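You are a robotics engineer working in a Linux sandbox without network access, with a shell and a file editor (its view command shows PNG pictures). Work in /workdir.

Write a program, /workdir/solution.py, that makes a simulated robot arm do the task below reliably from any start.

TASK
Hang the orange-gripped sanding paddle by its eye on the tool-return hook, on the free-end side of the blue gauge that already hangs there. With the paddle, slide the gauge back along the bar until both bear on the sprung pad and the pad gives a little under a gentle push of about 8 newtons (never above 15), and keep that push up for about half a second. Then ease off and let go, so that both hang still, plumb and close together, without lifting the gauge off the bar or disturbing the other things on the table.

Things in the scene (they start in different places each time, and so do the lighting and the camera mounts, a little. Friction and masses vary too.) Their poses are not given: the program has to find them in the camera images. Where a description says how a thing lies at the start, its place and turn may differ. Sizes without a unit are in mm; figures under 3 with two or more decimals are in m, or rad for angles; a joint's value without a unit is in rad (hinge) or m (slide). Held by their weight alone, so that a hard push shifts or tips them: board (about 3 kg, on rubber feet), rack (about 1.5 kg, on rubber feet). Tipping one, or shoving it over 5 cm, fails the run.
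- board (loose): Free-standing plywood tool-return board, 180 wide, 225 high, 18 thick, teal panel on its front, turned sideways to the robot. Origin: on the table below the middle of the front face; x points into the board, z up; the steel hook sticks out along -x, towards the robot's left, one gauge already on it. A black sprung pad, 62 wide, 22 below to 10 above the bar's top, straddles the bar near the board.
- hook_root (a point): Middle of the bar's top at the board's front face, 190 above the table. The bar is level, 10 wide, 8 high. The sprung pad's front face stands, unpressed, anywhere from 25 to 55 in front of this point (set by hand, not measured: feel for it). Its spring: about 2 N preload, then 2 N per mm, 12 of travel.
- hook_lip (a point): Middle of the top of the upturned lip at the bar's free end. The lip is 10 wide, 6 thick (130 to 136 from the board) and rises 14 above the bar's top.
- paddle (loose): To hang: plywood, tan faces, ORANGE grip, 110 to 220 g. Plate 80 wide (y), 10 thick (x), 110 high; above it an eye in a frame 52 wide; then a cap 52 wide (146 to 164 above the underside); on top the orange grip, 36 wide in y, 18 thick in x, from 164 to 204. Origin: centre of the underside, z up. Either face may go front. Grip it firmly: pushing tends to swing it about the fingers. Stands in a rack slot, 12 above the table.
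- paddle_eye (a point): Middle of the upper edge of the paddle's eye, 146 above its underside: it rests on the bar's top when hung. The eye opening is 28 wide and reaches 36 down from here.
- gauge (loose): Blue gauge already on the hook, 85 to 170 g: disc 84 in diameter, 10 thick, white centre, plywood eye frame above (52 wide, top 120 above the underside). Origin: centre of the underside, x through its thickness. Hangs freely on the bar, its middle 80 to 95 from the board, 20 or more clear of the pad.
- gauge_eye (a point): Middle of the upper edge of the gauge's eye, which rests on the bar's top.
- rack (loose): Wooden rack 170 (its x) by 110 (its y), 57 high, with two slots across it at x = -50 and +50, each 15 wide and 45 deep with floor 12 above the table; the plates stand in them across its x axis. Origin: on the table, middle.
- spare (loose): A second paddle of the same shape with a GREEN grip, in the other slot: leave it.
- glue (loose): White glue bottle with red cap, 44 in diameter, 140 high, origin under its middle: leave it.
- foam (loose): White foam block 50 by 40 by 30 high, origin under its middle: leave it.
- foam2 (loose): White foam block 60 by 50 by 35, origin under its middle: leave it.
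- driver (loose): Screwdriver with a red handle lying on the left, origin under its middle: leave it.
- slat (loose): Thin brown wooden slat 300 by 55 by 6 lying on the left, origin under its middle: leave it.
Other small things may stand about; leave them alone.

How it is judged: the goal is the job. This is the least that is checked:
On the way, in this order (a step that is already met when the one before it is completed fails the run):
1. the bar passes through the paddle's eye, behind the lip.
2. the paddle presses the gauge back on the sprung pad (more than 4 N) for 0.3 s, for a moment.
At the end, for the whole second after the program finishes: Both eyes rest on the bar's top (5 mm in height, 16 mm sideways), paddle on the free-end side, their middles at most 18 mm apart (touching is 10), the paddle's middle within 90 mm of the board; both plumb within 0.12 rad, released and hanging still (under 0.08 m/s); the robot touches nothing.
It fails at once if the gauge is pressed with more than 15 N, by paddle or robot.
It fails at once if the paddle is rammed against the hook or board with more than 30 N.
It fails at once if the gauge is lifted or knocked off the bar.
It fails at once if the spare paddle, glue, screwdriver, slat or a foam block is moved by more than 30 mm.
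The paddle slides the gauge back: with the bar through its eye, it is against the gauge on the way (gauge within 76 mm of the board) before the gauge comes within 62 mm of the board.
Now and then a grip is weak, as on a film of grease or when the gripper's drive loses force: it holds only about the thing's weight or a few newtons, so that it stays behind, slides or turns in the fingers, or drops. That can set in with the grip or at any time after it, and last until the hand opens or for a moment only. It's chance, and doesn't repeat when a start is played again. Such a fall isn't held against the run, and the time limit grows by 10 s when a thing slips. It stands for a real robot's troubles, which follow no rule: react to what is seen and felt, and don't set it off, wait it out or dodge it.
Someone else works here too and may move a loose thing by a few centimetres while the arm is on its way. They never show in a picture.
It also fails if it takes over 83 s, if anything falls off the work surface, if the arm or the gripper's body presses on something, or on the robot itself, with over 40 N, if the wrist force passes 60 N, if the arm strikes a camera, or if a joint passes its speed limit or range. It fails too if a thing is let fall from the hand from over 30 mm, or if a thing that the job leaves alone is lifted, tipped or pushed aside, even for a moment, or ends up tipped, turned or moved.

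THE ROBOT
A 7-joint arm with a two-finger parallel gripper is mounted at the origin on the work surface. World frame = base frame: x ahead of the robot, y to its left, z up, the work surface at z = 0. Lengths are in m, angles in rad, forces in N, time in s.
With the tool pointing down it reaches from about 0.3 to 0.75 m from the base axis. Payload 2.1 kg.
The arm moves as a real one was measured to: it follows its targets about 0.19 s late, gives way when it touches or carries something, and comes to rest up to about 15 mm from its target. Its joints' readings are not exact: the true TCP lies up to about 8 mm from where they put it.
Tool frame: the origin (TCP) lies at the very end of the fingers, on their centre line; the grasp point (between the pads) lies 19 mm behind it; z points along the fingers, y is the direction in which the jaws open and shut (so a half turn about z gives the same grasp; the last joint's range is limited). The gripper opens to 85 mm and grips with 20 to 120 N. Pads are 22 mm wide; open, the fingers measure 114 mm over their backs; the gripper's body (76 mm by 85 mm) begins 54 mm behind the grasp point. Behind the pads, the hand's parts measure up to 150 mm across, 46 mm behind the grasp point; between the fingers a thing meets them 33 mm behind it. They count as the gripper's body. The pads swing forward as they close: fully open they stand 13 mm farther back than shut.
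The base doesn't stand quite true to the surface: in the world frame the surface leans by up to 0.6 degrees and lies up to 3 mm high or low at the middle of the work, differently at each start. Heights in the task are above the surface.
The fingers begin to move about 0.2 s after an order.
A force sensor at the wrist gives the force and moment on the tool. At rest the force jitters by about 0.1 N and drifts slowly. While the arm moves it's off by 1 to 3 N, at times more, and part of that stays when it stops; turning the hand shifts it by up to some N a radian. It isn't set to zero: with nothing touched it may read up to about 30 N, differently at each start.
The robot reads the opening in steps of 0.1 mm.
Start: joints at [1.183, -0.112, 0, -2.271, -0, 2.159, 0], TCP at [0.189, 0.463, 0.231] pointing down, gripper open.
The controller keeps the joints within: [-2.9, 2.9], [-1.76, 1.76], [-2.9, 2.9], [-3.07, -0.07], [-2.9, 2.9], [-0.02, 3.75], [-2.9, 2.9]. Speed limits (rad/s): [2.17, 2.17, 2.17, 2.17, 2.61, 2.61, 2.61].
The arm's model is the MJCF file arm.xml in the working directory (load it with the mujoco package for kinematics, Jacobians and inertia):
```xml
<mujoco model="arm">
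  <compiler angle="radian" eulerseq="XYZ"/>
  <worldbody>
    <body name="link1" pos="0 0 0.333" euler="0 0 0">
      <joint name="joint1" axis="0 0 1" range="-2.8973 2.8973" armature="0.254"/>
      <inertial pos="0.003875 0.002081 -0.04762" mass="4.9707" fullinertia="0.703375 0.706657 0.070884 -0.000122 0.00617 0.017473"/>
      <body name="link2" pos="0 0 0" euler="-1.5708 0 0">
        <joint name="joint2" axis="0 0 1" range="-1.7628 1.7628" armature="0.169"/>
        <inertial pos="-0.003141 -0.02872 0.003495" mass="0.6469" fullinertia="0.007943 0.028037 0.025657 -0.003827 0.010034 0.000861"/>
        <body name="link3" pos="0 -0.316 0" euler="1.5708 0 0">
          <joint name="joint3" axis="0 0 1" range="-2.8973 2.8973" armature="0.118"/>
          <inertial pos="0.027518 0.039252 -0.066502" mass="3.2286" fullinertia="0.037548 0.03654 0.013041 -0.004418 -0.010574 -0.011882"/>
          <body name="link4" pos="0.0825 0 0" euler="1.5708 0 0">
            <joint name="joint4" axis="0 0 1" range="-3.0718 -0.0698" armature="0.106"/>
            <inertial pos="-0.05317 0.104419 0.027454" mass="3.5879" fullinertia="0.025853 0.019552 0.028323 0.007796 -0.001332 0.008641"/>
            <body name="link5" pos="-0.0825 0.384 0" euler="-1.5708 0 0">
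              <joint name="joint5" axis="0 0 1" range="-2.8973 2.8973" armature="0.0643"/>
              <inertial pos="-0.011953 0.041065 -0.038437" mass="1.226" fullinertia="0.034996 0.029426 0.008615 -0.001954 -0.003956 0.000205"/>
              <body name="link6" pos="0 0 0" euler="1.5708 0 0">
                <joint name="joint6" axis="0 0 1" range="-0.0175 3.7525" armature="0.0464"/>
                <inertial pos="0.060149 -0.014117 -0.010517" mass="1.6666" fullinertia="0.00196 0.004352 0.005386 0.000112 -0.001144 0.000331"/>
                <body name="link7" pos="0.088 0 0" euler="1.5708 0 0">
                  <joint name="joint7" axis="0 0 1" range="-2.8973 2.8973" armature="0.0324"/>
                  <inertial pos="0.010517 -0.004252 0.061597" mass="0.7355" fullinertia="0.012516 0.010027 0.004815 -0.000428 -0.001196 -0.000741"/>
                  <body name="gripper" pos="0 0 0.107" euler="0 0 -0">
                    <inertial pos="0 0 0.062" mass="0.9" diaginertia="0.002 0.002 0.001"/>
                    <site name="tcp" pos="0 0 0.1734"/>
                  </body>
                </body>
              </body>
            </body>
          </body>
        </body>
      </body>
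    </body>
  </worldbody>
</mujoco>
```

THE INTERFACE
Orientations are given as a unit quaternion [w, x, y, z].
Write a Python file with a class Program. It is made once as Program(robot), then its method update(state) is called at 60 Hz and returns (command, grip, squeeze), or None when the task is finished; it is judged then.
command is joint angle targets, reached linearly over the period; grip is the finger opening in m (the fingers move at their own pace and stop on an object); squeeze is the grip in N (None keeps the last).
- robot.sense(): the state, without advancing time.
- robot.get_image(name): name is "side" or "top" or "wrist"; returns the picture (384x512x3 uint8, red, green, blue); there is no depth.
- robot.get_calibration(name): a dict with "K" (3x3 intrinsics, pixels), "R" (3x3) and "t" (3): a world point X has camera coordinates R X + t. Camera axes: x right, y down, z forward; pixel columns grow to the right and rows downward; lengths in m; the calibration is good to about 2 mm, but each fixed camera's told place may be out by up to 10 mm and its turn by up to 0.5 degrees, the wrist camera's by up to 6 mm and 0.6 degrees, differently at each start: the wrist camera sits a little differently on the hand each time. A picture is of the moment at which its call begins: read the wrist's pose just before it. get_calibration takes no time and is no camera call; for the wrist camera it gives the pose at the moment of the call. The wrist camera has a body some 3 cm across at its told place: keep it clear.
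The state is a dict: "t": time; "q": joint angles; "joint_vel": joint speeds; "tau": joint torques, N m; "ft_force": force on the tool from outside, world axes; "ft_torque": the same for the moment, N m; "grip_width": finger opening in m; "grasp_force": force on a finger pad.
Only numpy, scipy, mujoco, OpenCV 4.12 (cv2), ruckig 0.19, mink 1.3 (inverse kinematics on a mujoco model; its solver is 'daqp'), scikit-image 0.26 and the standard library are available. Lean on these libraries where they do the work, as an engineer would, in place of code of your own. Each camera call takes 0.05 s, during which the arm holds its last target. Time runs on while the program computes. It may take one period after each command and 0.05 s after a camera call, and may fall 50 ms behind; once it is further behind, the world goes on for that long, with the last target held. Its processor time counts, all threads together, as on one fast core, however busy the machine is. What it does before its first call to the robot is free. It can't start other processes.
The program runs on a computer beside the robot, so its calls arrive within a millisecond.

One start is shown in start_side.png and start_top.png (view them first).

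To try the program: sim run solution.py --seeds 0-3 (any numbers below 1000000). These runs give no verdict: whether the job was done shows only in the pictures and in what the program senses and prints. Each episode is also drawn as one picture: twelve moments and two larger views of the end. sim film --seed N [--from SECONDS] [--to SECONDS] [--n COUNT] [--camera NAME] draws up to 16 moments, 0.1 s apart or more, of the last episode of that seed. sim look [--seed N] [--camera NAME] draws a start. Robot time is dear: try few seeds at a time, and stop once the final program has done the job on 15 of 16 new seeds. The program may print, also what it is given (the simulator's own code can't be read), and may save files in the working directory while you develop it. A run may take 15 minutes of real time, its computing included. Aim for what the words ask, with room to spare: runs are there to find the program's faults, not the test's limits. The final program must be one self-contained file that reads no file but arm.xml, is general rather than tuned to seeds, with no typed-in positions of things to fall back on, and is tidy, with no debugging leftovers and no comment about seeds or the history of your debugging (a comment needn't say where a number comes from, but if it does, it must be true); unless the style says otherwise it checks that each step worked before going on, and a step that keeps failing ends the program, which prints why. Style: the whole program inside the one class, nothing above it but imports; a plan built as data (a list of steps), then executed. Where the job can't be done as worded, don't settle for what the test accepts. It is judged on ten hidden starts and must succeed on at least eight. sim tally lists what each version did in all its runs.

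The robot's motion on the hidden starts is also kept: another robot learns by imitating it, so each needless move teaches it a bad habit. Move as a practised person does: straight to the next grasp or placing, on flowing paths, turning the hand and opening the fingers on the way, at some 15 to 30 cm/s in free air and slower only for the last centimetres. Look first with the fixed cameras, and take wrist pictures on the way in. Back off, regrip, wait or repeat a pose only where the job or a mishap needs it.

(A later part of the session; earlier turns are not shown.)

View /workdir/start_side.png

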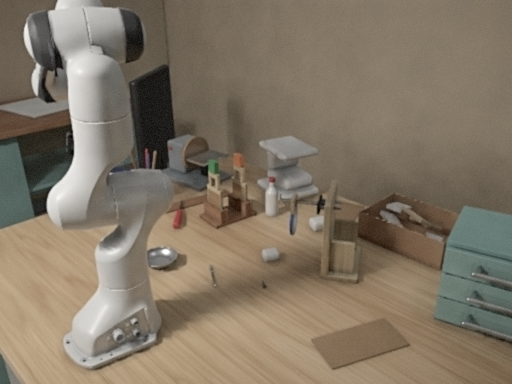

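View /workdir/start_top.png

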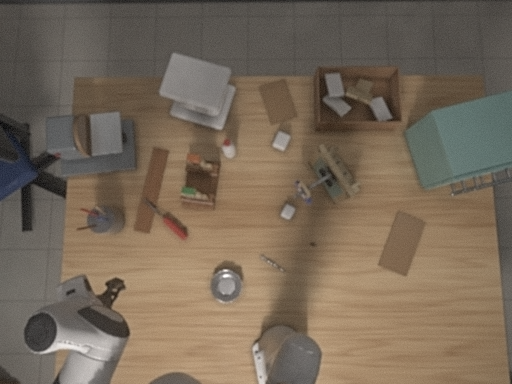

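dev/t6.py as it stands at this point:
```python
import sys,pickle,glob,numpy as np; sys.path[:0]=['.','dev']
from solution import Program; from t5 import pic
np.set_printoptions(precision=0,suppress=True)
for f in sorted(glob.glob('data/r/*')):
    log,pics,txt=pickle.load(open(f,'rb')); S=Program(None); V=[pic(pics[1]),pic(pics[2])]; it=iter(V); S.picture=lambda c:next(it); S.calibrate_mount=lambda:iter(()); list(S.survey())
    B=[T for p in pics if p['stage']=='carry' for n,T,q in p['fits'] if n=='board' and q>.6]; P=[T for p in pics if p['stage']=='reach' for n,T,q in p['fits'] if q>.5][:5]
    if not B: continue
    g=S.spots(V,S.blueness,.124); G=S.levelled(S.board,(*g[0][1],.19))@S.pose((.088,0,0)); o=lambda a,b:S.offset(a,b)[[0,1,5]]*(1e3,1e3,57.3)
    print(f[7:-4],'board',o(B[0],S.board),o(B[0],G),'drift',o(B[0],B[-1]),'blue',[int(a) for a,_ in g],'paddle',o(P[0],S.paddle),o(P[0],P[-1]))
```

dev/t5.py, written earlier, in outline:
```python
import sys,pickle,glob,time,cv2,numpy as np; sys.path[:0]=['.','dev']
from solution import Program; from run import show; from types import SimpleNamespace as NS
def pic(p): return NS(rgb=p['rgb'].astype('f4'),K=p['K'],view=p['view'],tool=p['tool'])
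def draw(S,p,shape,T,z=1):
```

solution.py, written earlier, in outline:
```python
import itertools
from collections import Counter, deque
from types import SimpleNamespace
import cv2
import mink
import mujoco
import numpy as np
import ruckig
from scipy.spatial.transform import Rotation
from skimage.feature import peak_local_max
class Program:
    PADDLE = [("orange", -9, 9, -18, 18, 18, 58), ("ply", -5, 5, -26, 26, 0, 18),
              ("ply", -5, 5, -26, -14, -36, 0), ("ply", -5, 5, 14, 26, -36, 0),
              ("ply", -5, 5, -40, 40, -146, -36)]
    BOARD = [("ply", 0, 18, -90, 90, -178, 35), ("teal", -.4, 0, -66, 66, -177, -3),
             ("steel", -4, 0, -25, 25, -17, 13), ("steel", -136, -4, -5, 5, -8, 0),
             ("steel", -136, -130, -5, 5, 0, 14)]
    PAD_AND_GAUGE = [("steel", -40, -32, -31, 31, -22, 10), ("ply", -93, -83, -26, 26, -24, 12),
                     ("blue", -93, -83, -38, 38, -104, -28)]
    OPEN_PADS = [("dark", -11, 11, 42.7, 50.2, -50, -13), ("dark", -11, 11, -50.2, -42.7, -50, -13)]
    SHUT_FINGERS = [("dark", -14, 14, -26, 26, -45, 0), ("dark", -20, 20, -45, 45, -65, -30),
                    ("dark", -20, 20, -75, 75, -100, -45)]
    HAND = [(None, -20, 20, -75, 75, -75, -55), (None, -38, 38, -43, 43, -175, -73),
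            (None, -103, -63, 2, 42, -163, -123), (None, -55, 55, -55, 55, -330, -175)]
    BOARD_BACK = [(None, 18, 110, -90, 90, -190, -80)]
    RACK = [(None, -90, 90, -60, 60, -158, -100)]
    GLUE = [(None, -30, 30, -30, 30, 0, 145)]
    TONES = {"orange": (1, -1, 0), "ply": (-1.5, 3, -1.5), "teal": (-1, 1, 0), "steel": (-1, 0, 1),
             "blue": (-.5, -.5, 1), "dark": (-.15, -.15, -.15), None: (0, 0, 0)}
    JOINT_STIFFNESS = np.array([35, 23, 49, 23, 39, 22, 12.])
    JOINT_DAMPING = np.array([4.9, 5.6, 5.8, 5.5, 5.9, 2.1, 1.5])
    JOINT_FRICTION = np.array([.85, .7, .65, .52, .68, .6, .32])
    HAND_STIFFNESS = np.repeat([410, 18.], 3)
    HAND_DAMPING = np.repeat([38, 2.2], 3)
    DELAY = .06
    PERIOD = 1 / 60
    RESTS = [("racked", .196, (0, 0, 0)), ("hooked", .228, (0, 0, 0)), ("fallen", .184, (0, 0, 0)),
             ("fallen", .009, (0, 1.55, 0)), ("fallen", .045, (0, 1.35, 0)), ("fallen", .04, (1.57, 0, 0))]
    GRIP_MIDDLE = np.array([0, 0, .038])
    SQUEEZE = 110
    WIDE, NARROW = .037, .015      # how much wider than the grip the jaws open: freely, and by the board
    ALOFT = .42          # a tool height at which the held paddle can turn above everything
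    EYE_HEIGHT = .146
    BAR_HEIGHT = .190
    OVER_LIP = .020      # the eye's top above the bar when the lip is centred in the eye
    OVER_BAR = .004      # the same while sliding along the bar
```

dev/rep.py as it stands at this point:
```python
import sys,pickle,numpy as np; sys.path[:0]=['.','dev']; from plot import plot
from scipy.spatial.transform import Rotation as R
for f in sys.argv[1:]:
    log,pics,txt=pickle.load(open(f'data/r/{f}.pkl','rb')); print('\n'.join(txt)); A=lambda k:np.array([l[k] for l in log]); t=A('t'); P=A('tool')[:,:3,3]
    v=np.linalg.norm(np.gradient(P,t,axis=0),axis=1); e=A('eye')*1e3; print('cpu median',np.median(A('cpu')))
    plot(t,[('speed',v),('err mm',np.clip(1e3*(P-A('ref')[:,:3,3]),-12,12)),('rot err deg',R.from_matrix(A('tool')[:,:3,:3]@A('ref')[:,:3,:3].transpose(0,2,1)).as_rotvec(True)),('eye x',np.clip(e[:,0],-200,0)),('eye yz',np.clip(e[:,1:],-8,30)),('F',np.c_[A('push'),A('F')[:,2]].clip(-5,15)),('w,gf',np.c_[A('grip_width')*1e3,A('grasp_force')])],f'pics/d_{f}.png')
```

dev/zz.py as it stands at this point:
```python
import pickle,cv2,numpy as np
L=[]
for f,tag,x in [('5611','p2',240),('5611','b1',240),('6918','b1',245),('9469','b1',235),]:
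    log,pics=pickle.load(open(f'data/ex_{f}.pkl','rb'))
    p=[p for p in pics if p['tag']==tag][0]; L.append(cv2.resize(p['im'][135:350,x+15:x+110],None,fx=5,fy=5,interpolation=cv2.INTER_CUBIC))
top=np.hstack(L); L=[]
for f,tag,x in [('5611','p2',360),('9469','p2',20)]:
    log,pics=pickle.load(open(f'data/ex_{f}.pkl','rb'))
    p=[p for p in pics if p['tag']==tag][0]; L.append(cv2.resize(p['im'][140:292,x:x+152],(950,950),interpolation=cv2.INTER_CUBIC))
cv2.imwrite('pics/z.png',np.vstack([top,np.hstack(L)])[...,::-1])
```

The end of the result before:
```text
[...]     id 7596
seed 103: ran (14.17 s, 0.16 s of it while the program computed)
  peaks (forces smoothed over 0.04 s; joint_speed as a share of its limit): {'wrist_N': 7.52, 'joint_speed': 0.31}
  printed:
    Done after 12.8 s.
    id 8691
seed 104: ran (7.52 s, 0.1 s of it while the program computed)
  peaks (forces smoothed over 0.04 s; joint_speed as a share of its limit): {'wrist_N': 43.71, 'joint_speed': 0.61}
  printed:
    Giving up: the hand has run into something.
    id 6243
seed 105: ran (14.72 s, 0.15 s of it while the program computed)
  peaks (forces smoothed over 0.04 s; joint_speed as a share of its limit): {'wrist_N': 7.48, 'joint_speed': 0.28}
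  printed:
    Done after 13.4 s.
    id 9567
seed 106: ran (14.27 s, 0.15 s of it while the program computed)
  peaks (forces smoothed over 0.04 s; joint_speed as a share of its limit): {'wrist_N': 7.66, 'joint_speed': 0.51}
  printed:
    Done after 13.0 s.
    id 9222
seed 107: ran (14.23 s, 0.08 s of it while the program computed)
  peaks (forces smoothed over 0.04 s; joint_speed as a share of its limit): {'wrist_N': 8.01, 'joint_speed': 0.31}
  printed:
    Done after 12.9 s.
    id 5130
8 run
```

```bash
cd /workdir; python dev/rep.py 7596 6243 | cut -c1-130 | awk '$1<8'; OMP_NUM_THREADS=1 python dev/t6.py; cat > dev/seq.py <<'E'
import sys,pickle,cv2,numpy as np; sys.path[:0]=['.','dev']
from solution import Program; from t5 import pic,draw
S=Program(None); L=[]
for a in sys.argv[1:]:
    f,stage,n=a.split(':'); log,pics,txt=pickle.load(open(f'data/r/{f}.pkl','rb'))
    for p in [p for p in pics if p['stage']==stage][:int(n)]:
        S.held=p['before']['held'] if p['before']['held'] is not None else S.grasp; F=[x for x in p['fits'] if x[0]!='other']; q=pic(p)
        if F: q.rgb=draw(S,q,S.board_shape if F[-1][0]=='board' else S.paddle_shape,F[-1][1])
        L.append(cv2.putText(q.rgb.astype('u1'),'%s %.2f %s'%(f,p['t'],F and round(F[-1][2],2)),(5,20),0,.6,(0,0,255),2))
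while len(L)%4: L.append(L[0]*0)
cv2.imwrite('pics/z.png',np.vstack([np.hstack(L[i:i+4]) for i in range(0,len(L),4)])[...,::-1])
E
python dev/seq.py 7596:survey:3 7596:carry:5 6243:survey:3 6243:carry:5
```

View /workdir/pics/z.png

```text
0.00 STEP survey
0.17 STEP reach
1.35    paddle False [0.36, 0.29] [512.0, 224.0, 158.0, 0.0, 0.0, 12.3] 37ms
1.67    paddle True [0.78] [513.3, 222.6, 157.4, 0.1, -0.4, 13.9] 15ms
1.98    paddle True [0.9] [512.8, 221.6, 158.8, 0.2, -0.4, 14.3] 11ms
2.30    paddle True [0.71] [512.9, 221.5, 158.6, 0.1, -0.5, 12.9] 21ms
2.62    paddle True [0.75] [512.5, 222.5, 157.7, -0.3, -0.6, 13.5] 16ms
2.80 STEP grip
3.27 STEP lift
3.72    held   True [0.69] [-2.4, -0.2, 26.7, 179.5, -0.1, 90.0] 3ms
4.07 STEP carry
5.58    held   True [0.79] [-2.4, -0.4, 26.6, 179.8, -0.2, 90.0] 3ms
5.58    board  False [0.31, 0.38] [491.4, -176.8, 190.0, 0.0, 0.0, -50.0] 64ms
5.91    held   True [0.75] [-2.2, -0.4, 26.5, 179.9, -0.2, 90.0] 3ms
5.91    board  False [0.31, 0.3] [491.4, -176.8, 190.0, 0.0, 0.0, -50.0] 79ms
6.23    held   True [0.77] [-2.3, -0.4, 26.4, -180.0, -0.2, 90.0] 3ms
6.23    board  False [0.35, 0.33] [491.4, -176.8, 190.0, 0.0, 0.0, -50.0] 71ms
6.55    held   True [0.77] [-2.1, -0.6, 27.0, 179.7, -0.2, 90.0] 4ms
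6.55    board  False [0.33, 0.31] [491.4, -176.8, 190.0, 0.0, 0.0, -50.0] 62ms
6.88    held   True [0.73] [-2.1, -0.6, 30.9, 179.8, -0.2, 90.0] 8ms
6.88    board  False [0.31, 0.32] [491.4, -176.8, 190.0, 0.0, 0.0, -50.0] 79ms
7.20    held   True [0.75] [-2.1, -0.6, 31.1, -179.9, -0.3, 90.0] 1ms
7.20    board  False [0.35, 0.36] [491.4, -176.8, 190.0, 0.0, 0.0, -50.0] 63ms
7.53    held   True [0.75] [-2.1, -0.6, 31.0, -179.8, -0.3, 90.0] 2ms
7.53    board  False [0.26, 0.3] [491.4, -176.8, 190.0, 0.0, 0.0, -50.0] 58ms
7.85    held   True [0.75] [-2.0, -0.7, 31.1, -179.7, -0.4, 90.0] 3ms
7.85    board  False [0.31, 0.32] [491.4, -176.8, 190.0, 0.0, 0.0, -50.0] 63ms
0.00 STEP survey
0.17 STEP reach
1.62    paddle True [0.65] [479.1, 85.7, 161.9, -0.1, -0.8, -4.7] 13ms
1.93    paddle True [0.78] [479.7, 84.1, 159.1, -0.1, -0.1, -3.9] 14ms
2.25    paddle True [0.69] [479.9, 84.2, 158.0, -0.2, -0.8, -3.2] 14ms
2.57    paddle True [0.73] [479.3, 83.7, 159.0, -0.2, -0.1, -4.0] 17ms
2.88    paddle True [0.68] [479.2, 85.3, 158.7, 0.2, -0.3, -4.1] 18ms
3.07 STEP grip
3.53 STEP lift
3.98    held   True [0.58, 0.59] [1.1, -0.1, 26.3, -179.8, -0.1, 90.0] 27ms
4.32 STEP carry
5.02    held   True [0.64] [0.8, -0.1, 26.4, 179.7, -0.1, 90.0] 4ms
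5.02    board  True [0.67] [573.1, -117.5, 191.4, 0.2, -0.5, -83.2] 18ms
5.33    held   True [0.66] [0.3, -0.2, 26.1, 179.5, -0.2, 90.1] 3ms
5.33    board  True [0.67] [574.0, -118.4, 188.5, 0.2, -0.2, -83.1] 19ms
5.65    held   True [0.63] [0.7, -0.3, 26.5, 179.3, -0.3, 90.1] 5ms
5.65    board  True [0.68] [574.6, -117.3, 187.8, 0.2, -0.1, -83.0] 23ms
5.97    held   True [0.74] [0.8, -0.4, 26.7, 179.2, -0.2, 90.1] 1ms
5.97    board  True [0.71] [574.2, -115.7, 189.5, 0.4, -0.1, -83.0] 21ms
6.20 mount [2.4, 0.3, -2.8, 0.0, -0.0, 0.0]
4010 board [ 2. -6. 14.] [  4. -15.  14.] drift [-0.  3.  0.] blue [32, 12] paddle [-3. -4.  0.] [ -58. -115.  162.]
4934 board [-10.  -8.   8.] [-18. -29.   8.] drift [-7.  2.  0.] blue [34, 13, 9] paddle [-11.   8.   0.] [-128. -466.  -95.]
5130 board [-4. -7.  9.] [-11. -28.   9.] drift [-4. -1. -0.] blue [31] paddle [-23.  -6.  -3.] [-6. -0. -1.]
5329 board [-3. -6.  8.] [  0. -26.   8.] drift [-2. -2. -0.] blue [37, 9] paddle [-8. -4. -1.] [-3.  1.  0.]
5596 board [ 6. -0. 12.] [  5. -21.  12.] drift [-2.  1.  0.] blue [37, 17, 13, 11] paddle [-17.  -9.   1.] [-3.  3. -1.]
5611 board [-10.   7.   4.] [ -9. -13.   4.] drift [-1.  2. -0.] blue [35] paddle [ 1.  9. -1.] [-2.  0. -1.]
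6243 board [-16. -16.   3.] [-15. -36.   3.] drift [-2.  1.  0.] blue [41, 10, 9] paddle [-16.   5.   0.] [ 0. -0.  1.]
6918 board [-5. -1.  5.] [ -4. -21.   5.] drift [-2. -3. -1.] blue [42, 8] paddle [-7.  3. -1.] [-3.  0.  0.]
7512 board [-21.  -1.  11.] [-17. -21.  11.] drift [ 0.  0. -0.] blue [38, 11] paddle [-9.  6.  3.] [-2.  2.  1.]
7634 board [-12.  -4.   8.] [-14. -25.   8.] drift [-5. -2. -0.] blue [26, 14] paddle [-11.  -5.   0.] [-1. -1. -1.]
8352 board [-13. -12.   1.] [-13. -32.   1.] drift [-5. -2. -0.] blue [46] paddle [-9. -1.  2.] [-2. -1.  1.]
8691 board [-28. -18. -12.] [-22. -39. -12.] drift [-1.  0. -0.] blue [33, 8] paddle [-16.  18.   2.] [-1. -0. -1.]
8826 board [-15.   0.   2.] [-19. -20.   2.] drift [-6. -2. -0.] blue [36, 11, 9] paddle [-13.  12.  -4.] [-4. -1. -6.]
9055 board [-15. -16.   0.] [-15. -36.   0.] drift [-1.  2.  0.] blue [30] paddle [-16.  -1.   3.] [-1.  1.  0.]
9222 board [ 0. -7.  6.] [  2. -27.   6.] drift [-1.  0.  0.] blue [37, 11] paddle [-12.  -5.   3.] [-2.  0.  0.]
9469 board [-31.   2.   9.] [-18. -16.   9.] drift [-2.  0.  0.] blue [29, 11] paddle [-11.   1.   0.] [-1. -1.  1.]
9567 board [-20.  11.  10.] [-16.  -8.  10.] drift [-2. -0.  0.] blue [40, 10, 8] paddle [-0.  9.  2.] [-3. -1. -0.]
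```

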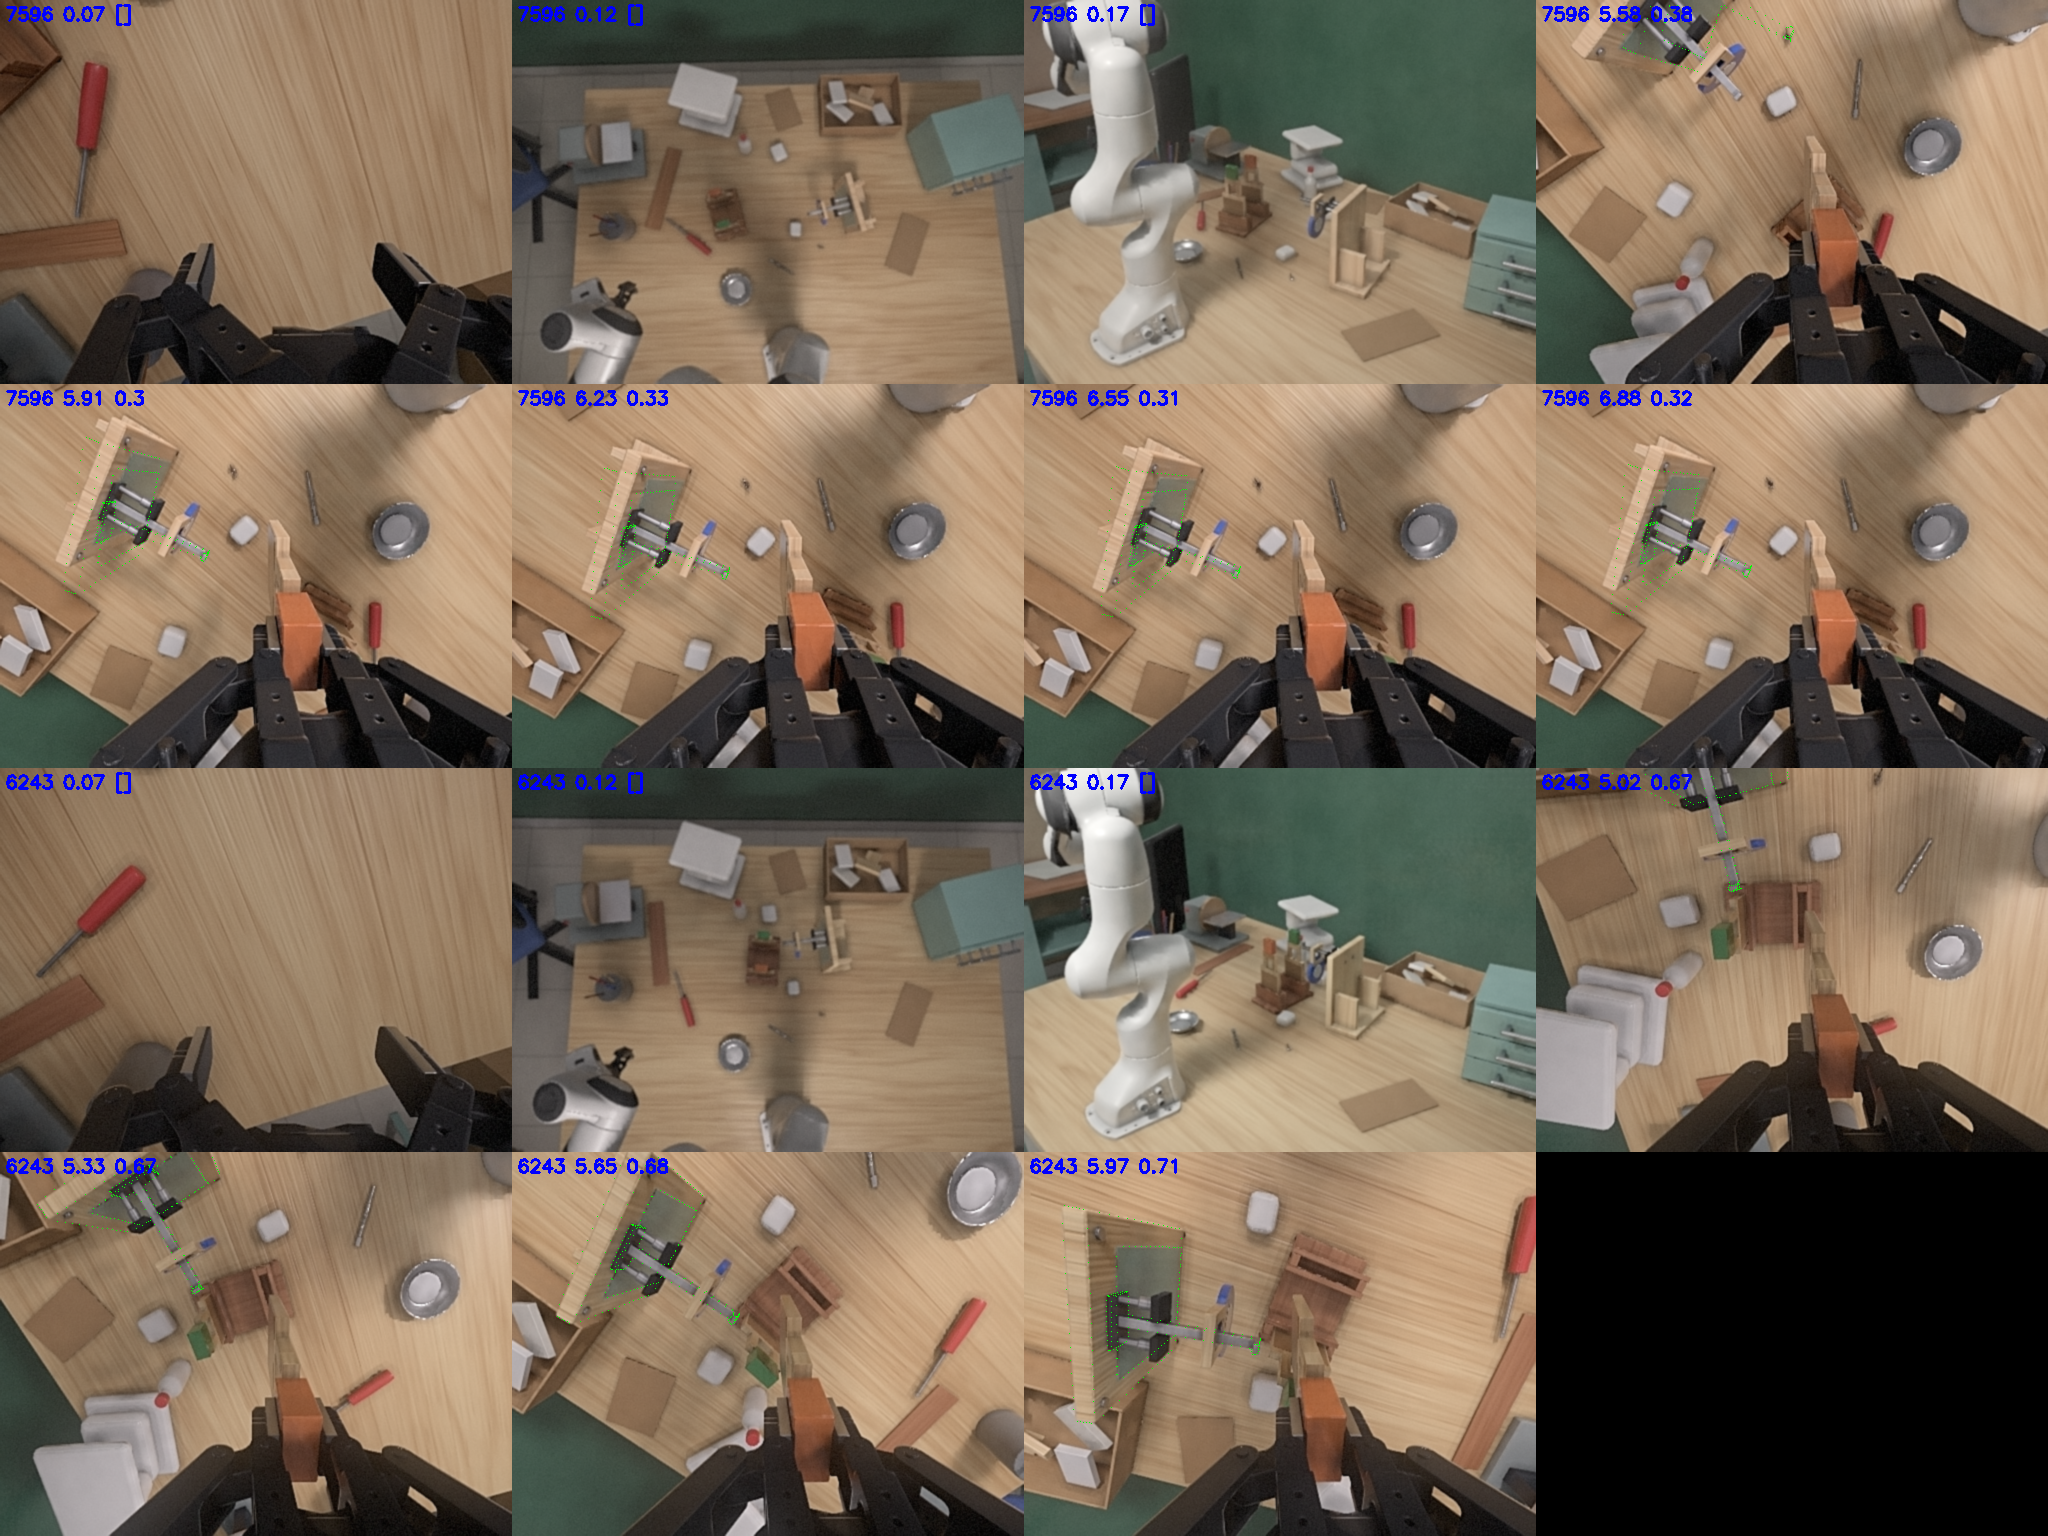

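```bash
cd /workdir; mkdir -p data/s; cat > dev/snap2.py <<'E'
import numpy as np, pickle
class Program:
    def __init__(s, robot): s.r=robot
    def update(s, st):
        d={n:(s.r.get_image(n), s.r.get_calibration(n)) for n in ['top','side']}; k=int(d['top'][1]['t'][0]*1e5); print('id',k)
        pickle.dump(d,open(f'data/s/{k}.pkl','wb'))
E
sim run dev/snap2.py --seeds 200-231 | grep -E "^seed|id " | paste - - | awk '{print $2,$NF}' | tr '\n' ' '
cat > dev/t7.py <<'E'
import sys,pickle,glob,time,cv2,numpy as np; sys.path[:0]=['.','dev']
from solution import Program; from t5 import pic,draw; from types import SimpleNamespace as NS
np.set_printoptions(precision=0,suppress=True); L=[]
for f in sorted(glob.glob('data/s/*'))+sorted(glob.glob('data/r/*')):
    d=pickle.load(open(f,'rb')); S=Program(None); B=None
    if '/s/' in f: V=[NS(rgb=cv2.GaussianBlur(d[n][0].astype('f4'),(0,0),.7),K=d[n][1]['K'],view=S.view(d[n][1],n,None)) for n in('top','side')]
    else: V=[pic(d[1][1]),pic(d[1][2])]; B=[T for p in d[1] if p['stage']=='carry' for n,T,q in p['fits'] if n=='board' and q>.6]
    it=iter(V); S.picture=lambda c:next(it); S.calibrate_mount=lambda:iter(()); t=time.time()
    try: next(S.survey())
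    except StopIteration as e: r=e.value
    print(f[5:-4],r,'%.2f'%(time.time()-t),'yaw %.0f'%np.degrees(np.arctan2(S.board[1,0],S.board[0,0])),'spare',S.offset(S.board,S.spare)[:2]*1e3,'pad',S.offset(S.board,S.paddle)[:2]*1e3,'err',S.offset(B[-1],S.board)[[0,1,5]]*(1e3,1e3,57.3) if B else '')
    im=cv2.resize(V[0].rgb.astype('u1'),None,fx=2,fy=2); pr=lambda X:tuple(((lambda u:u[:2]/u[2])(V[0].K@V[0].view[:3]@X)*2).astype(int).tolist())
    for a,b in [((0,-.09,.035,1),(0,.09,.035,1)),((0,0,0,1),(-.136,0,0,1))]: cv2.line(im,pr(S.board@a),pr(S.board@b),(0,255,0))
    cv2.circle(im,pr(S.paddle@(0,0,.05,1)),3,(0,0,255))
    if '/s/' in f or '7596' in f: L.append(cv2.putText(im[250:490,340:780].copy(),f[5:-4],(5,15),0,.5,(0,0,255)))
while len(L)%5: L.append(L[0]*0)
cv2.imwrite('pics/z.png',np.vstack([np.hstack(L[i:i+5]) for i in range(0,len(L),5)])[...,::-1])
E
OMP_NUM_THREADS=1 python dev/t7.py
```

View /workdir/pics/z.png

```text
200: 6487 201: 6832 202: 5531 203: 9355 204: 5525 205: 9855 206: 9488 207: 5641 208: 3647 209: 9545 210: 5672 211: 6074 212: 9364 213: 4395 214: 8210 215: 5854 216: 7913 217: 9303 218: 5813 219: 9768 220: 10084 221: 6054 222: 7496 223: 8839 224: 5862 225: 4671 226: 8882 227: 6736 228: 8827 229: 11783 230: 6731 231: 8829 s/10084 None 0.10 yaw -32 spare [-317.  390.] pad [-387.  314.] err 
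s/11783 None 0.09 yaw -74 spare [-259.   35.] pad [-298.  -58.] err 
s/3647 None 0.09 yaw -68 spare [-384.   67.] pad [-429.  -23.] err 
s/4395 None 0.09 yaw -74 spare [-413.  120.] pad [-459.   34.] err 
s/4671 None 0.10 yaw -80 spare [-462.  -71.] pad [-403.    8.] err 
s/5525 None 0.10 yaw -68 spare [-518.   91.] pad [-456.  170.] err 
s/5531 None 0.10 yaw -56 spare [-318.  269.] pad [-381.  190.] err 
s/5641 None 0.10 yaw -98 spare [-544.  171.] pad [-530.   72.] err 
s/5672 None 0.09 yaw -62 spare [-448.  125.] pad [-429.  219.] err 
s/5813 None 0.10 yaw -62 spare [-383.  168.] pad [-448.   89.] err 
s/5854 None 0.10 yaw -62 spare [-241.  102.] pad [-326.   43.] err 
s/5862 None 0.09 yaw -74 spare [-415.  -43.] pad [-373.   45.] err 
s/6054 None 0.10 yaw -68 spare [-406.  184.] pad [-440.   90.] err 
s/6074 None 0.10 yaw -62 spare [-330.  106.] pad [-266.  176.] err 
s/6487 None 0.10 yaw -62 spare [-330.  140.] pad [-404.   70.] err 
s/6731 None 0.12 yaw -56 spare [-328.  269.] pad [-390.  190.] err 
s/6736 None 0.09 yaw -26 spare [-108.  215.] pad [-197.  171.] err 
s/6832 None 0.10 yaw -62 spare [-453.  127.] pad [-380.  197.] err 
s/7496 None 0.10 yaw -50 spare [-362.  334.] pad [-417.  250.] err 
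s/7913 None 0.10 yaw -56 spare [-560.  120.] pad [-519.  209.] err 
s/8210 None 0.10 yaw -56 spare [-503.  416.] pad [-539.  320.] err 
s/8827 None 0.09 yaw -68 spare [-427.    7.] pad [-397.  103.] err 
s/8829 None 0.09 yaw -68 spare [-446.   24.] pad [-399.  108.] err 
s/8839 None 0.10 yaw -68 spare [-366.  -13.] pad [-327.   74.] err 
s/8882 None 0.10 yaw -56 spare [-383.  272.] pad [-410.  175.] err 
s/9303 None 0.09 yaw -74 spare [-395.   56.] pad [-431.  -42.] err 
s/9355 None 0.10 yaw -74 spare [-317.   93.] pad [-349.   -6.] err 
s/9364 None 0.10 yaw -50 spare [-322.  370.] pad [-389.  290.] err 
s/9488 None 0.09 yaw -74 spare [-457.   41.] pad [-465.  144.] err 
s/9545 None 0.11 yaw -74 spare [-349.  -13.] pad [-285.   64.] err 
s/9768 None 0.10 yaw -50 spare [-239.  217.] pad [-313.  153.] err 
s/9855 None 0.10 yaw -80 spare [-453.  -61.] pad [-428.   32.] err 
r/4010 None 0.10 yaw -50 spare [-291.  134.] pad [-202.  184.] err [ 2. -8. 14.]
r/4934 None 0.10 yaw -74 spare [-495.    2.] pad [-465.   94.] err [ -3. -10.   8.]
r/5130 None 0.10 yaw -56 spare [-415.  189.] pad [-351.  257.] err [-0. -6.  9.]
r/5329 None 0.10 yaw -74 spare [-357.  -14.] pad [-299.   70.] err [-0. -5.  8.]
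r/5596 None 0.10 yaw -74 spare [-564.  107.] pad [-585.    5.] err [ 8. -2. 12.]
r/5611 None 0.11 yaw -80 spare [-414.  -97.] pad [-363.  -12.] err [-9.  5.  4.]
r/6243 None 0.09 yaw -80 spare [-183.   41.] pad [-208.  -56.] err [-15. -18.   3.]
r/6918 None 0.11 yaw -80 spare [-466.  -43.] pad [-474.   48.] err [-3.  2.  6.]
r/7331 None 0.10 yaw -62 spare [-366.  209.] pad [-397.  107.] err 
r/7512 None 0.09 yaw -68 spare [-439.  -25.] pad [-411.   67.] err [-22.  -1.  11.]
r/7596 None 0.09 yaw -50 spare [-338.  190.] pad [-294.  273.] err 
r/7634 None 0.10 yaw -62 spare [-279.  192.] pad [-344.  113.] err [-6. -2.  8.]
r/8156 None 0.10 yaw -80 spare [-655.  -58.] pad [-639.   36.] err 
r/8352 None 0.11 yaw -68 spare [-502.  -51.] pad [-470.   39.] err [ -8. -10.   1.]
r/8691 None 0.10 yaw -74 spare [-425.   75.] pad [-373.  156.] err [-26. -18. -12.]
r/8826 None 0.12 yaw -62 spare [-508.  146.] pad [-422.  196.] err [-8.  2.  2.]
r/9055 None 0.10 yaw -86 spare [-342.  126.] pad [-377.   32.] err [-14. -18.  -0.]
r/9222 None 0.10 yaw -68 spare [-447.   73.] pad [-462.  -28.] err [ 1. -7.  6.]
r/9469 None 0.10 yaw -50 spare [-303.  278.] pad [-383.  220.] err [-29.   2.   9.]
r/9567 None 0.12 yaw -62 spare [-436.  246.] pad [-500.  167.] err [-17.  12.  10.]
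```

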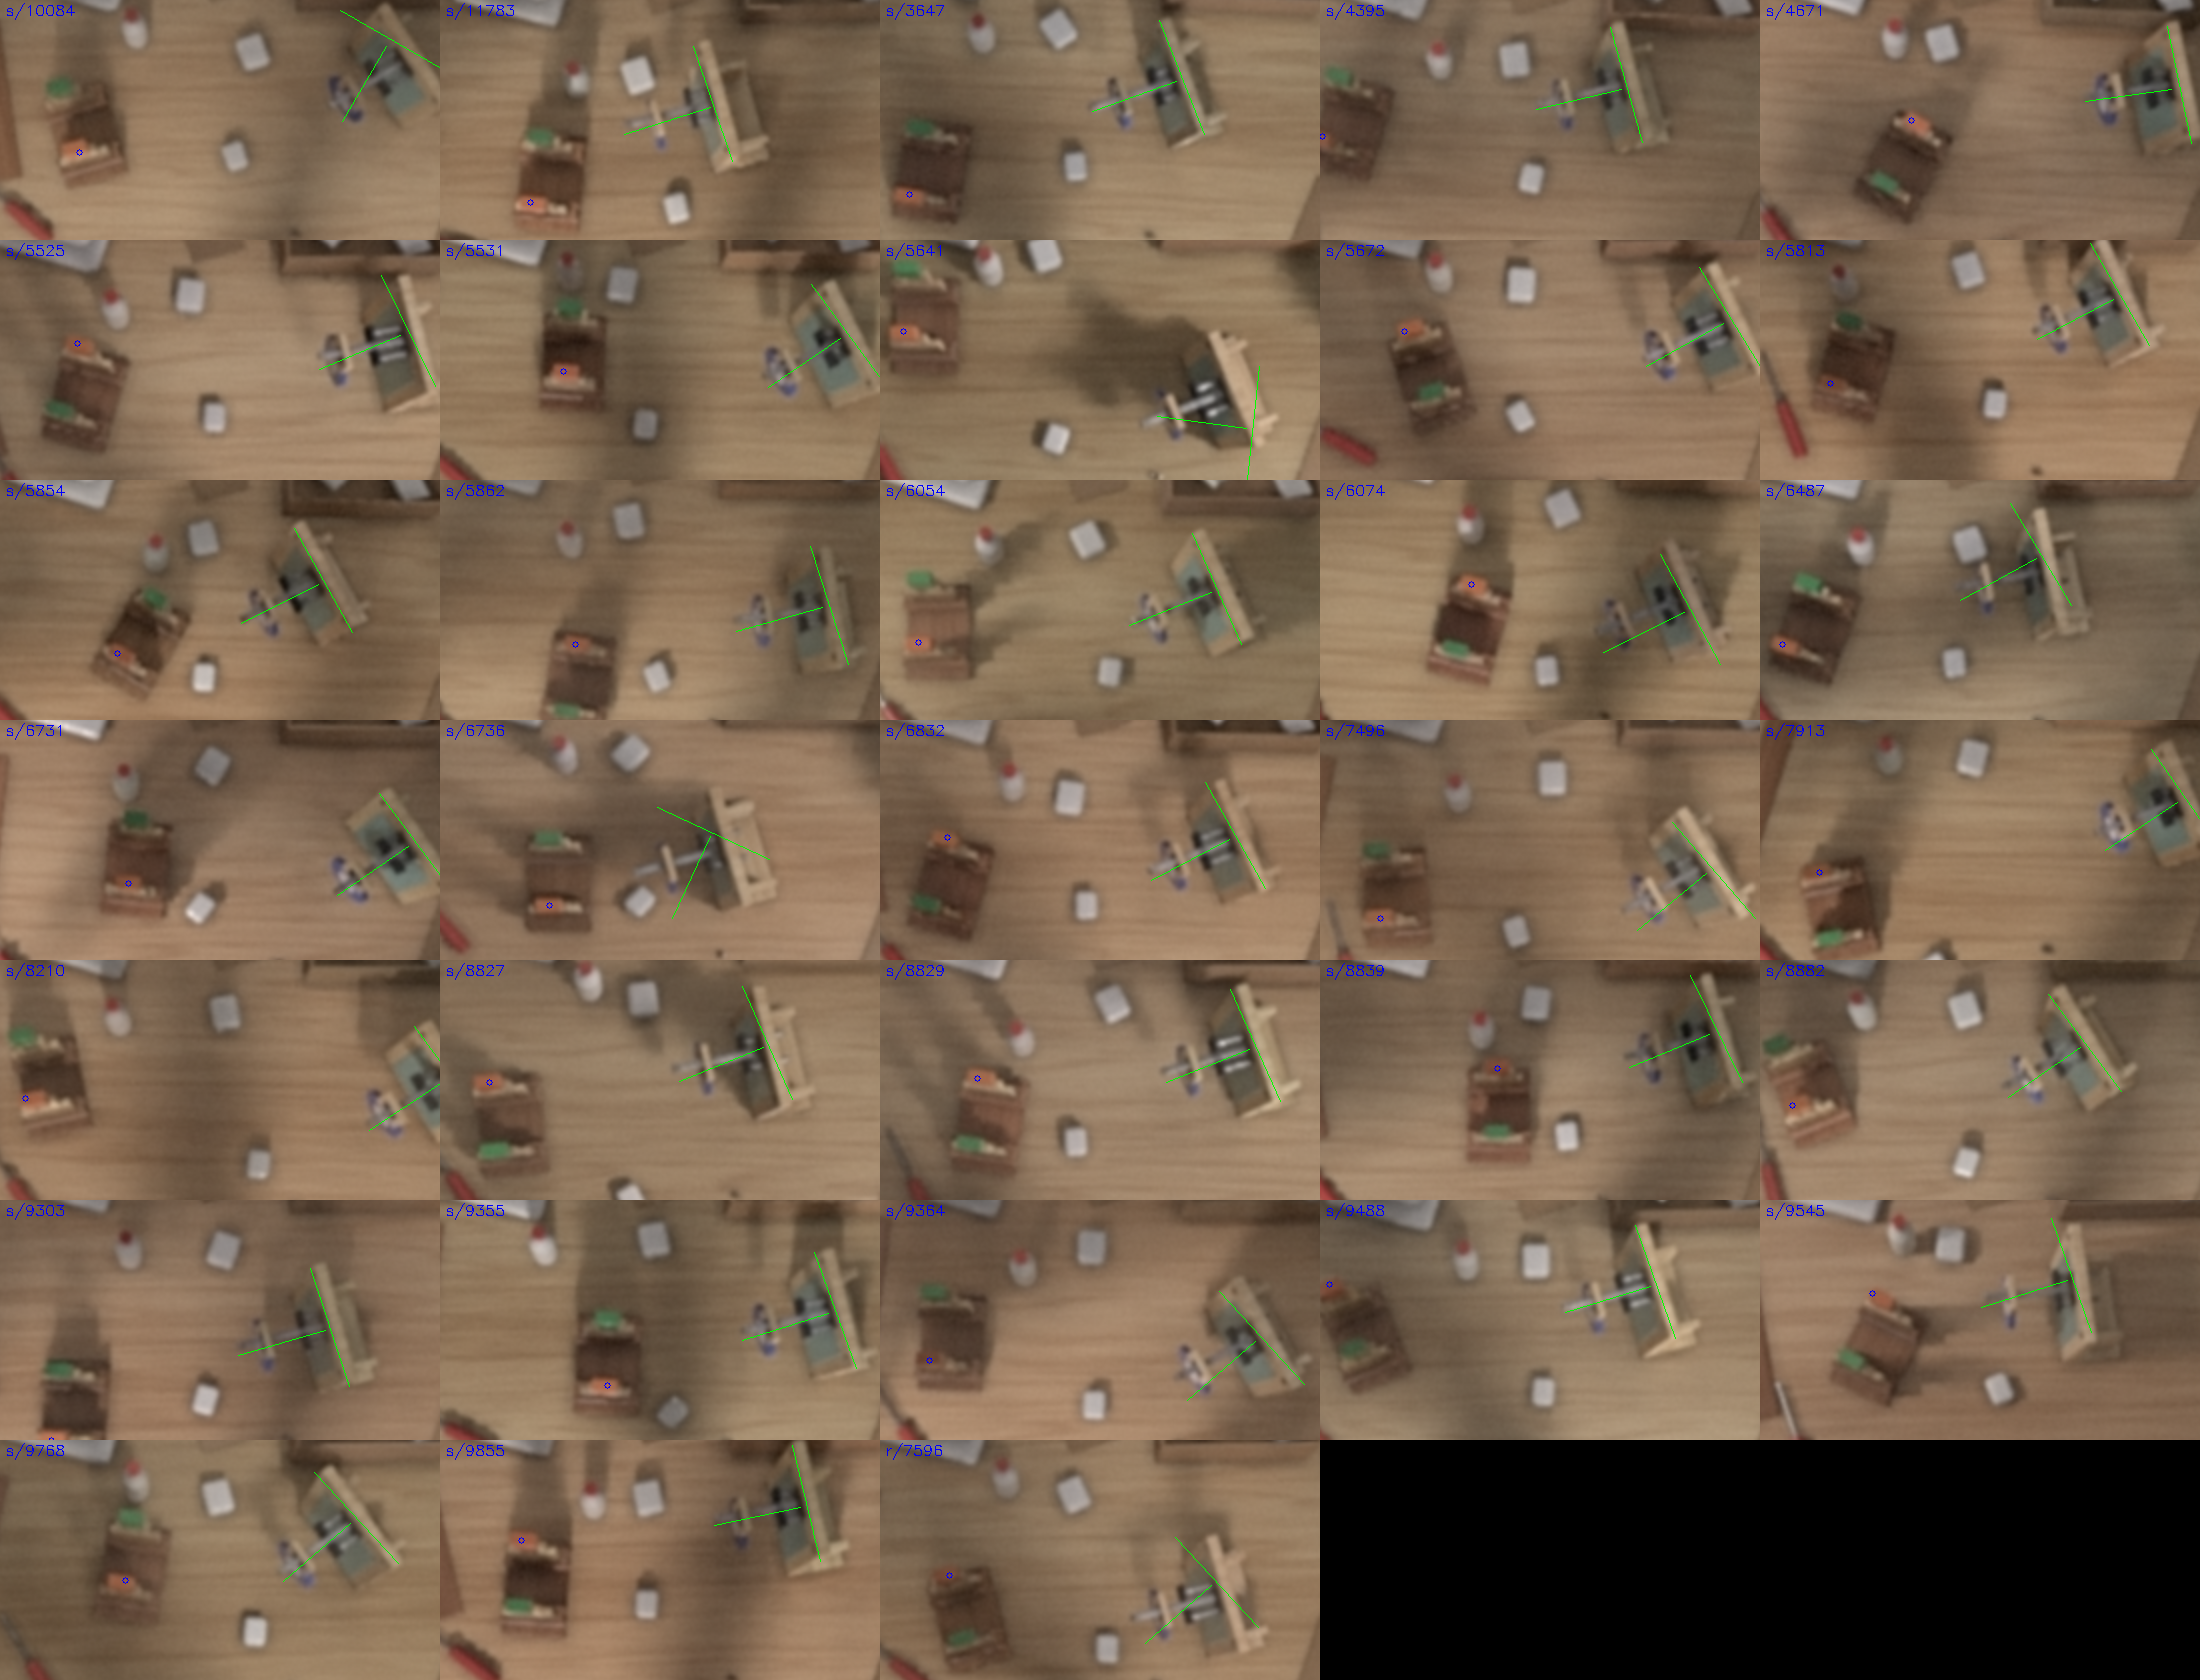

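```bash
cd /workdir; cat > dev/t8.py <<'E'
import sys,pickle,glob,time,cv2,numpy as np; sys.path[:0]=['.','dev']
from solution import Program; from t5 import pic,draw; from types import SimpleNamespace as NS
np.set_printoptions(precision=0,suppress=True,linewidth=200); S=Program(None); D=[]
for f in sorted(glob.glob('data/r/*')):
    d=pickle.load(open(f,'rb')); V=[pic(d[1][1]),pic(d[1][2])]; B=[T for p in d[1] if p['stage']=='carry' for n,T,q in p['fits'] if n=='board' and q>.6]
    if B: D.append((V,B[-1]))
for k,y in [('10084',-52),('5641',-70),('6736',-76),('6487',-78),('6074',-66),('9545',-84)]:
    d=pickle.load(open(f'data/s/{k}.pkl','rb')); V=[NS(rgb=cv2.GaussianBlur(d[n][0].astype('f4'),(0,0),.7),K=d[n][1]['K'],view=S.view(d[n][1],n,None)) for n in('top','side')]
    D.append((V,S.pose((*S.spots(V,S.blueness,.124)[0][1],.19),(0,0,np.radians(y)))@S.pose((.088,0,0))))
G=[S.spots(V,S.blueness,.124)[0][1] for V,B in D]
S.TONES.update(lit=(0,.9,-.3),lit2=(.2,.2,.2),black=(-.4,0,.1))
top=lambda t:[(t,0,18,y,y+60,34,35) for y in(-90,-30,30)]
for name,bx in dict(a=top('lit'),a2=top('lit2'),b=top('lit')+S.BOARD[1:2]+S.BOARD[3:4],c=top('lit2')+S.BOARD[1:2]+S.BOARD[3:4]+[('lit2',-93,-83,-26,26,11,12)],d=top('lit2')+S.BOARD[3:4]+[('lit2',-93,-83,-26,26,11,12)],e=top('lit2')+S.BOARD[3:4]).items():
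    sh=S.shape(bx); E=[]; t=time.time()
    for (V,B),g in zip(D,G):
        T,sc=max((S.search(V[0],sh,S.pose((*g,.19),(0,0,y))@S.pose((.088,0,0)),(.024,.032,0,0,0,0),.004) for y in np.radians(np.arange(-140,-20,4))),key=lambda a:a[1]); E.append([*(S.offset(B,T)@np.eye(6)[:,[0,1,5]]*(1e3,1e3,57.3)),sc*100])
    print(name,(time.time()-t)/len(D)); print(np.array(E).T)
E
OMP_NUM_THREADS=1 python dev/t8.py
```

```text
a 0.05398814574531887
[[ -5.  -7.  -3.  -6.   8.  -8. -15.  -8. -10.  -3. -11. -28.  -9. -11.  -6. -31. -21.  -0.  -5.  -8.   1.   1.   4.]
 [ -7. -12.  -7. -10. -10.   7. -14.  -2.  -9.  -6.  -8.   5.   7. -15.  -5.   1.   5.  20.  35.  32.  25.  21.  24.]
 [  0.   2.   1.   2.   2.   0.   3.  -2.   3.  -2.  -3.   2.  -0.   2.   2.  -1.  -0.  -8.   2.  -0.  -2.  -2.   0.]
 [ 69.  75.  70.  56.  80.  79.  79.  76.  77.  62.  72.  52.  73.  60.  79.  57.  75.  59.  52.  57.  79.  56.  79.]]
a2 0.05702728810517684
[[ -5.  -7.  -3.  -6.   8.  -8. -15.  -8. -10.  -3. -11. -28.  -9. -11.  -6. -31. -21.  -0.  -9.  -8.   1.   1.   4.]
 [ -7. -12.  -7. -10. -10.   7. -14.  -2.  -9.  -6.  -8.   5.   7. -15.  -5.   1.   5.  20.  35.  32.  25.  21.  24.]
 [  0.   2.   1.   2.   2.   0.   3.  -2.   3.  -2.  -3.   2.  -0.   2.   2.  -1.  -0.  -8.   2.  -0.  -2.  -2.   0.]
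 [ 67.  74.  67.  55.  78.  78.  77.  75.  75.  60.  71.  51.  71.  58.  77.  53.  72.  57.  53.  56.  78.  56.  77.]]
b 0.0794657624286154
[[ -1.  -7.  -3.  -4.   8.  -8. -13.  -4. -12.  -3. -11. -28.  -9. -11.  -6. -27. -21.  -0.  -5.  -8.   1.   1.   4.]
 [ -7.  -8.  -7.  -8.  -6.   7. -16.  -2.  -7.  -6.  -8.   9.   7. -11.  -5.   1.   9.  20.  35.  32.  29.  25.  24.]
 [  0.   2.   1.  -2.   2.   0.  -1.  -2.  -1.  -2.  -3.   2.  -0.   2.   2.  -1.  -0.  -8.   2.  -0.  -2.  -2.   0.]
 [ 56.  60.  55.  43.  55.  62.  54.  55.  61.  49.  55.  47.  58.  48.  62.  49.  59.  50.  43.  48.  58.  49.  61.]]
c 0.08378775223441746
[[ -1.  -7.  -3.  -2.   8.  -8. -13.  -4. -12.  -7. -11. -28.  -5. -11.  -2. -31. -21.  -0.  -5.  -4.   1.   1.   2.]
 [ -7.  -8.  -7.  -6.  -6.   7. -16.  -2.  -7.  -6.  -8.   9.   7. -11.  -5.   1.   9.  20.  35.  32.  25.  25.  22.]
 [  0.   2.   1.   2.   2.   0.  -1.  -2.  -1.  -2.  -3.   2.  -0.   2.   2.  -1.  -0.  -8.   2.  -0.  -2.  -2.  -4.]
 [ 51.  60.  53.  42.  54.  58.  56.  49.  60.  44.  56.  38.  57.  44.  54.  50.  61.  48.  49.  50.  61.  50.  57.]]
d 0.0709908215895943
[[ -1.  -7.  -3.  -2.   8.  -8. -15.  -4. -12.  -7. -11. -26.  -9. -13.  -2. -31. -21.  -0.  -5.  -4.   1.   1.   2.]
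 [ -7.  -8.  -7.  -6.  -6.   7. -10.  -2.  -7.  -6.  -8.   4.   7. -17.  -5.   1.   9.  20.  35.  32.  29.  25.  22.]
 [  0.   2.   1.   2.   2.   0.   3.  -2.  -1.  -2.  -3.  -2.  -0.  -2.   2.  -1.  -0.  -8.   2.  -0.  -2.  -2.  -4.]
 [ 51.  64.  59.  47.  61.  60.  65.  57.  64.  44.  58.  32.  57.  44.  55.  48.  63.  46.  51.  56.  68.  50.  61.]]
e 0.06233077463896378
[[ -1.  -7.  -3.  -4.   8.  -8. -15.  -4. -12.  -3. -11. -28.  -9. -11.  -6. -31. -21.  -0.  -5.  -8.   1.   1.   4.]
 [ -7.  -8.  -7.  -8.  -6.   7. -10.  -2.  -7.  -6.  -8.   9.   7. -11.  -5.   1.   9.  20.  35.  32.  29.  25.  28.]
 [  0.   2.   1.  -2.   2.   0.   3.  -2.  -1.  -2.  -3.   2.  -0.   2.   2.  -1.  -0.  -8.   2.  -0.  -2.  -2.   0.]
 [ 58.  65.  60.  49.  64.  65.  64.  66.  64.  49.  57.  40.  57.  49.  65.  43.  58.  47.  44.  54.  65.  48.  65.]]
```

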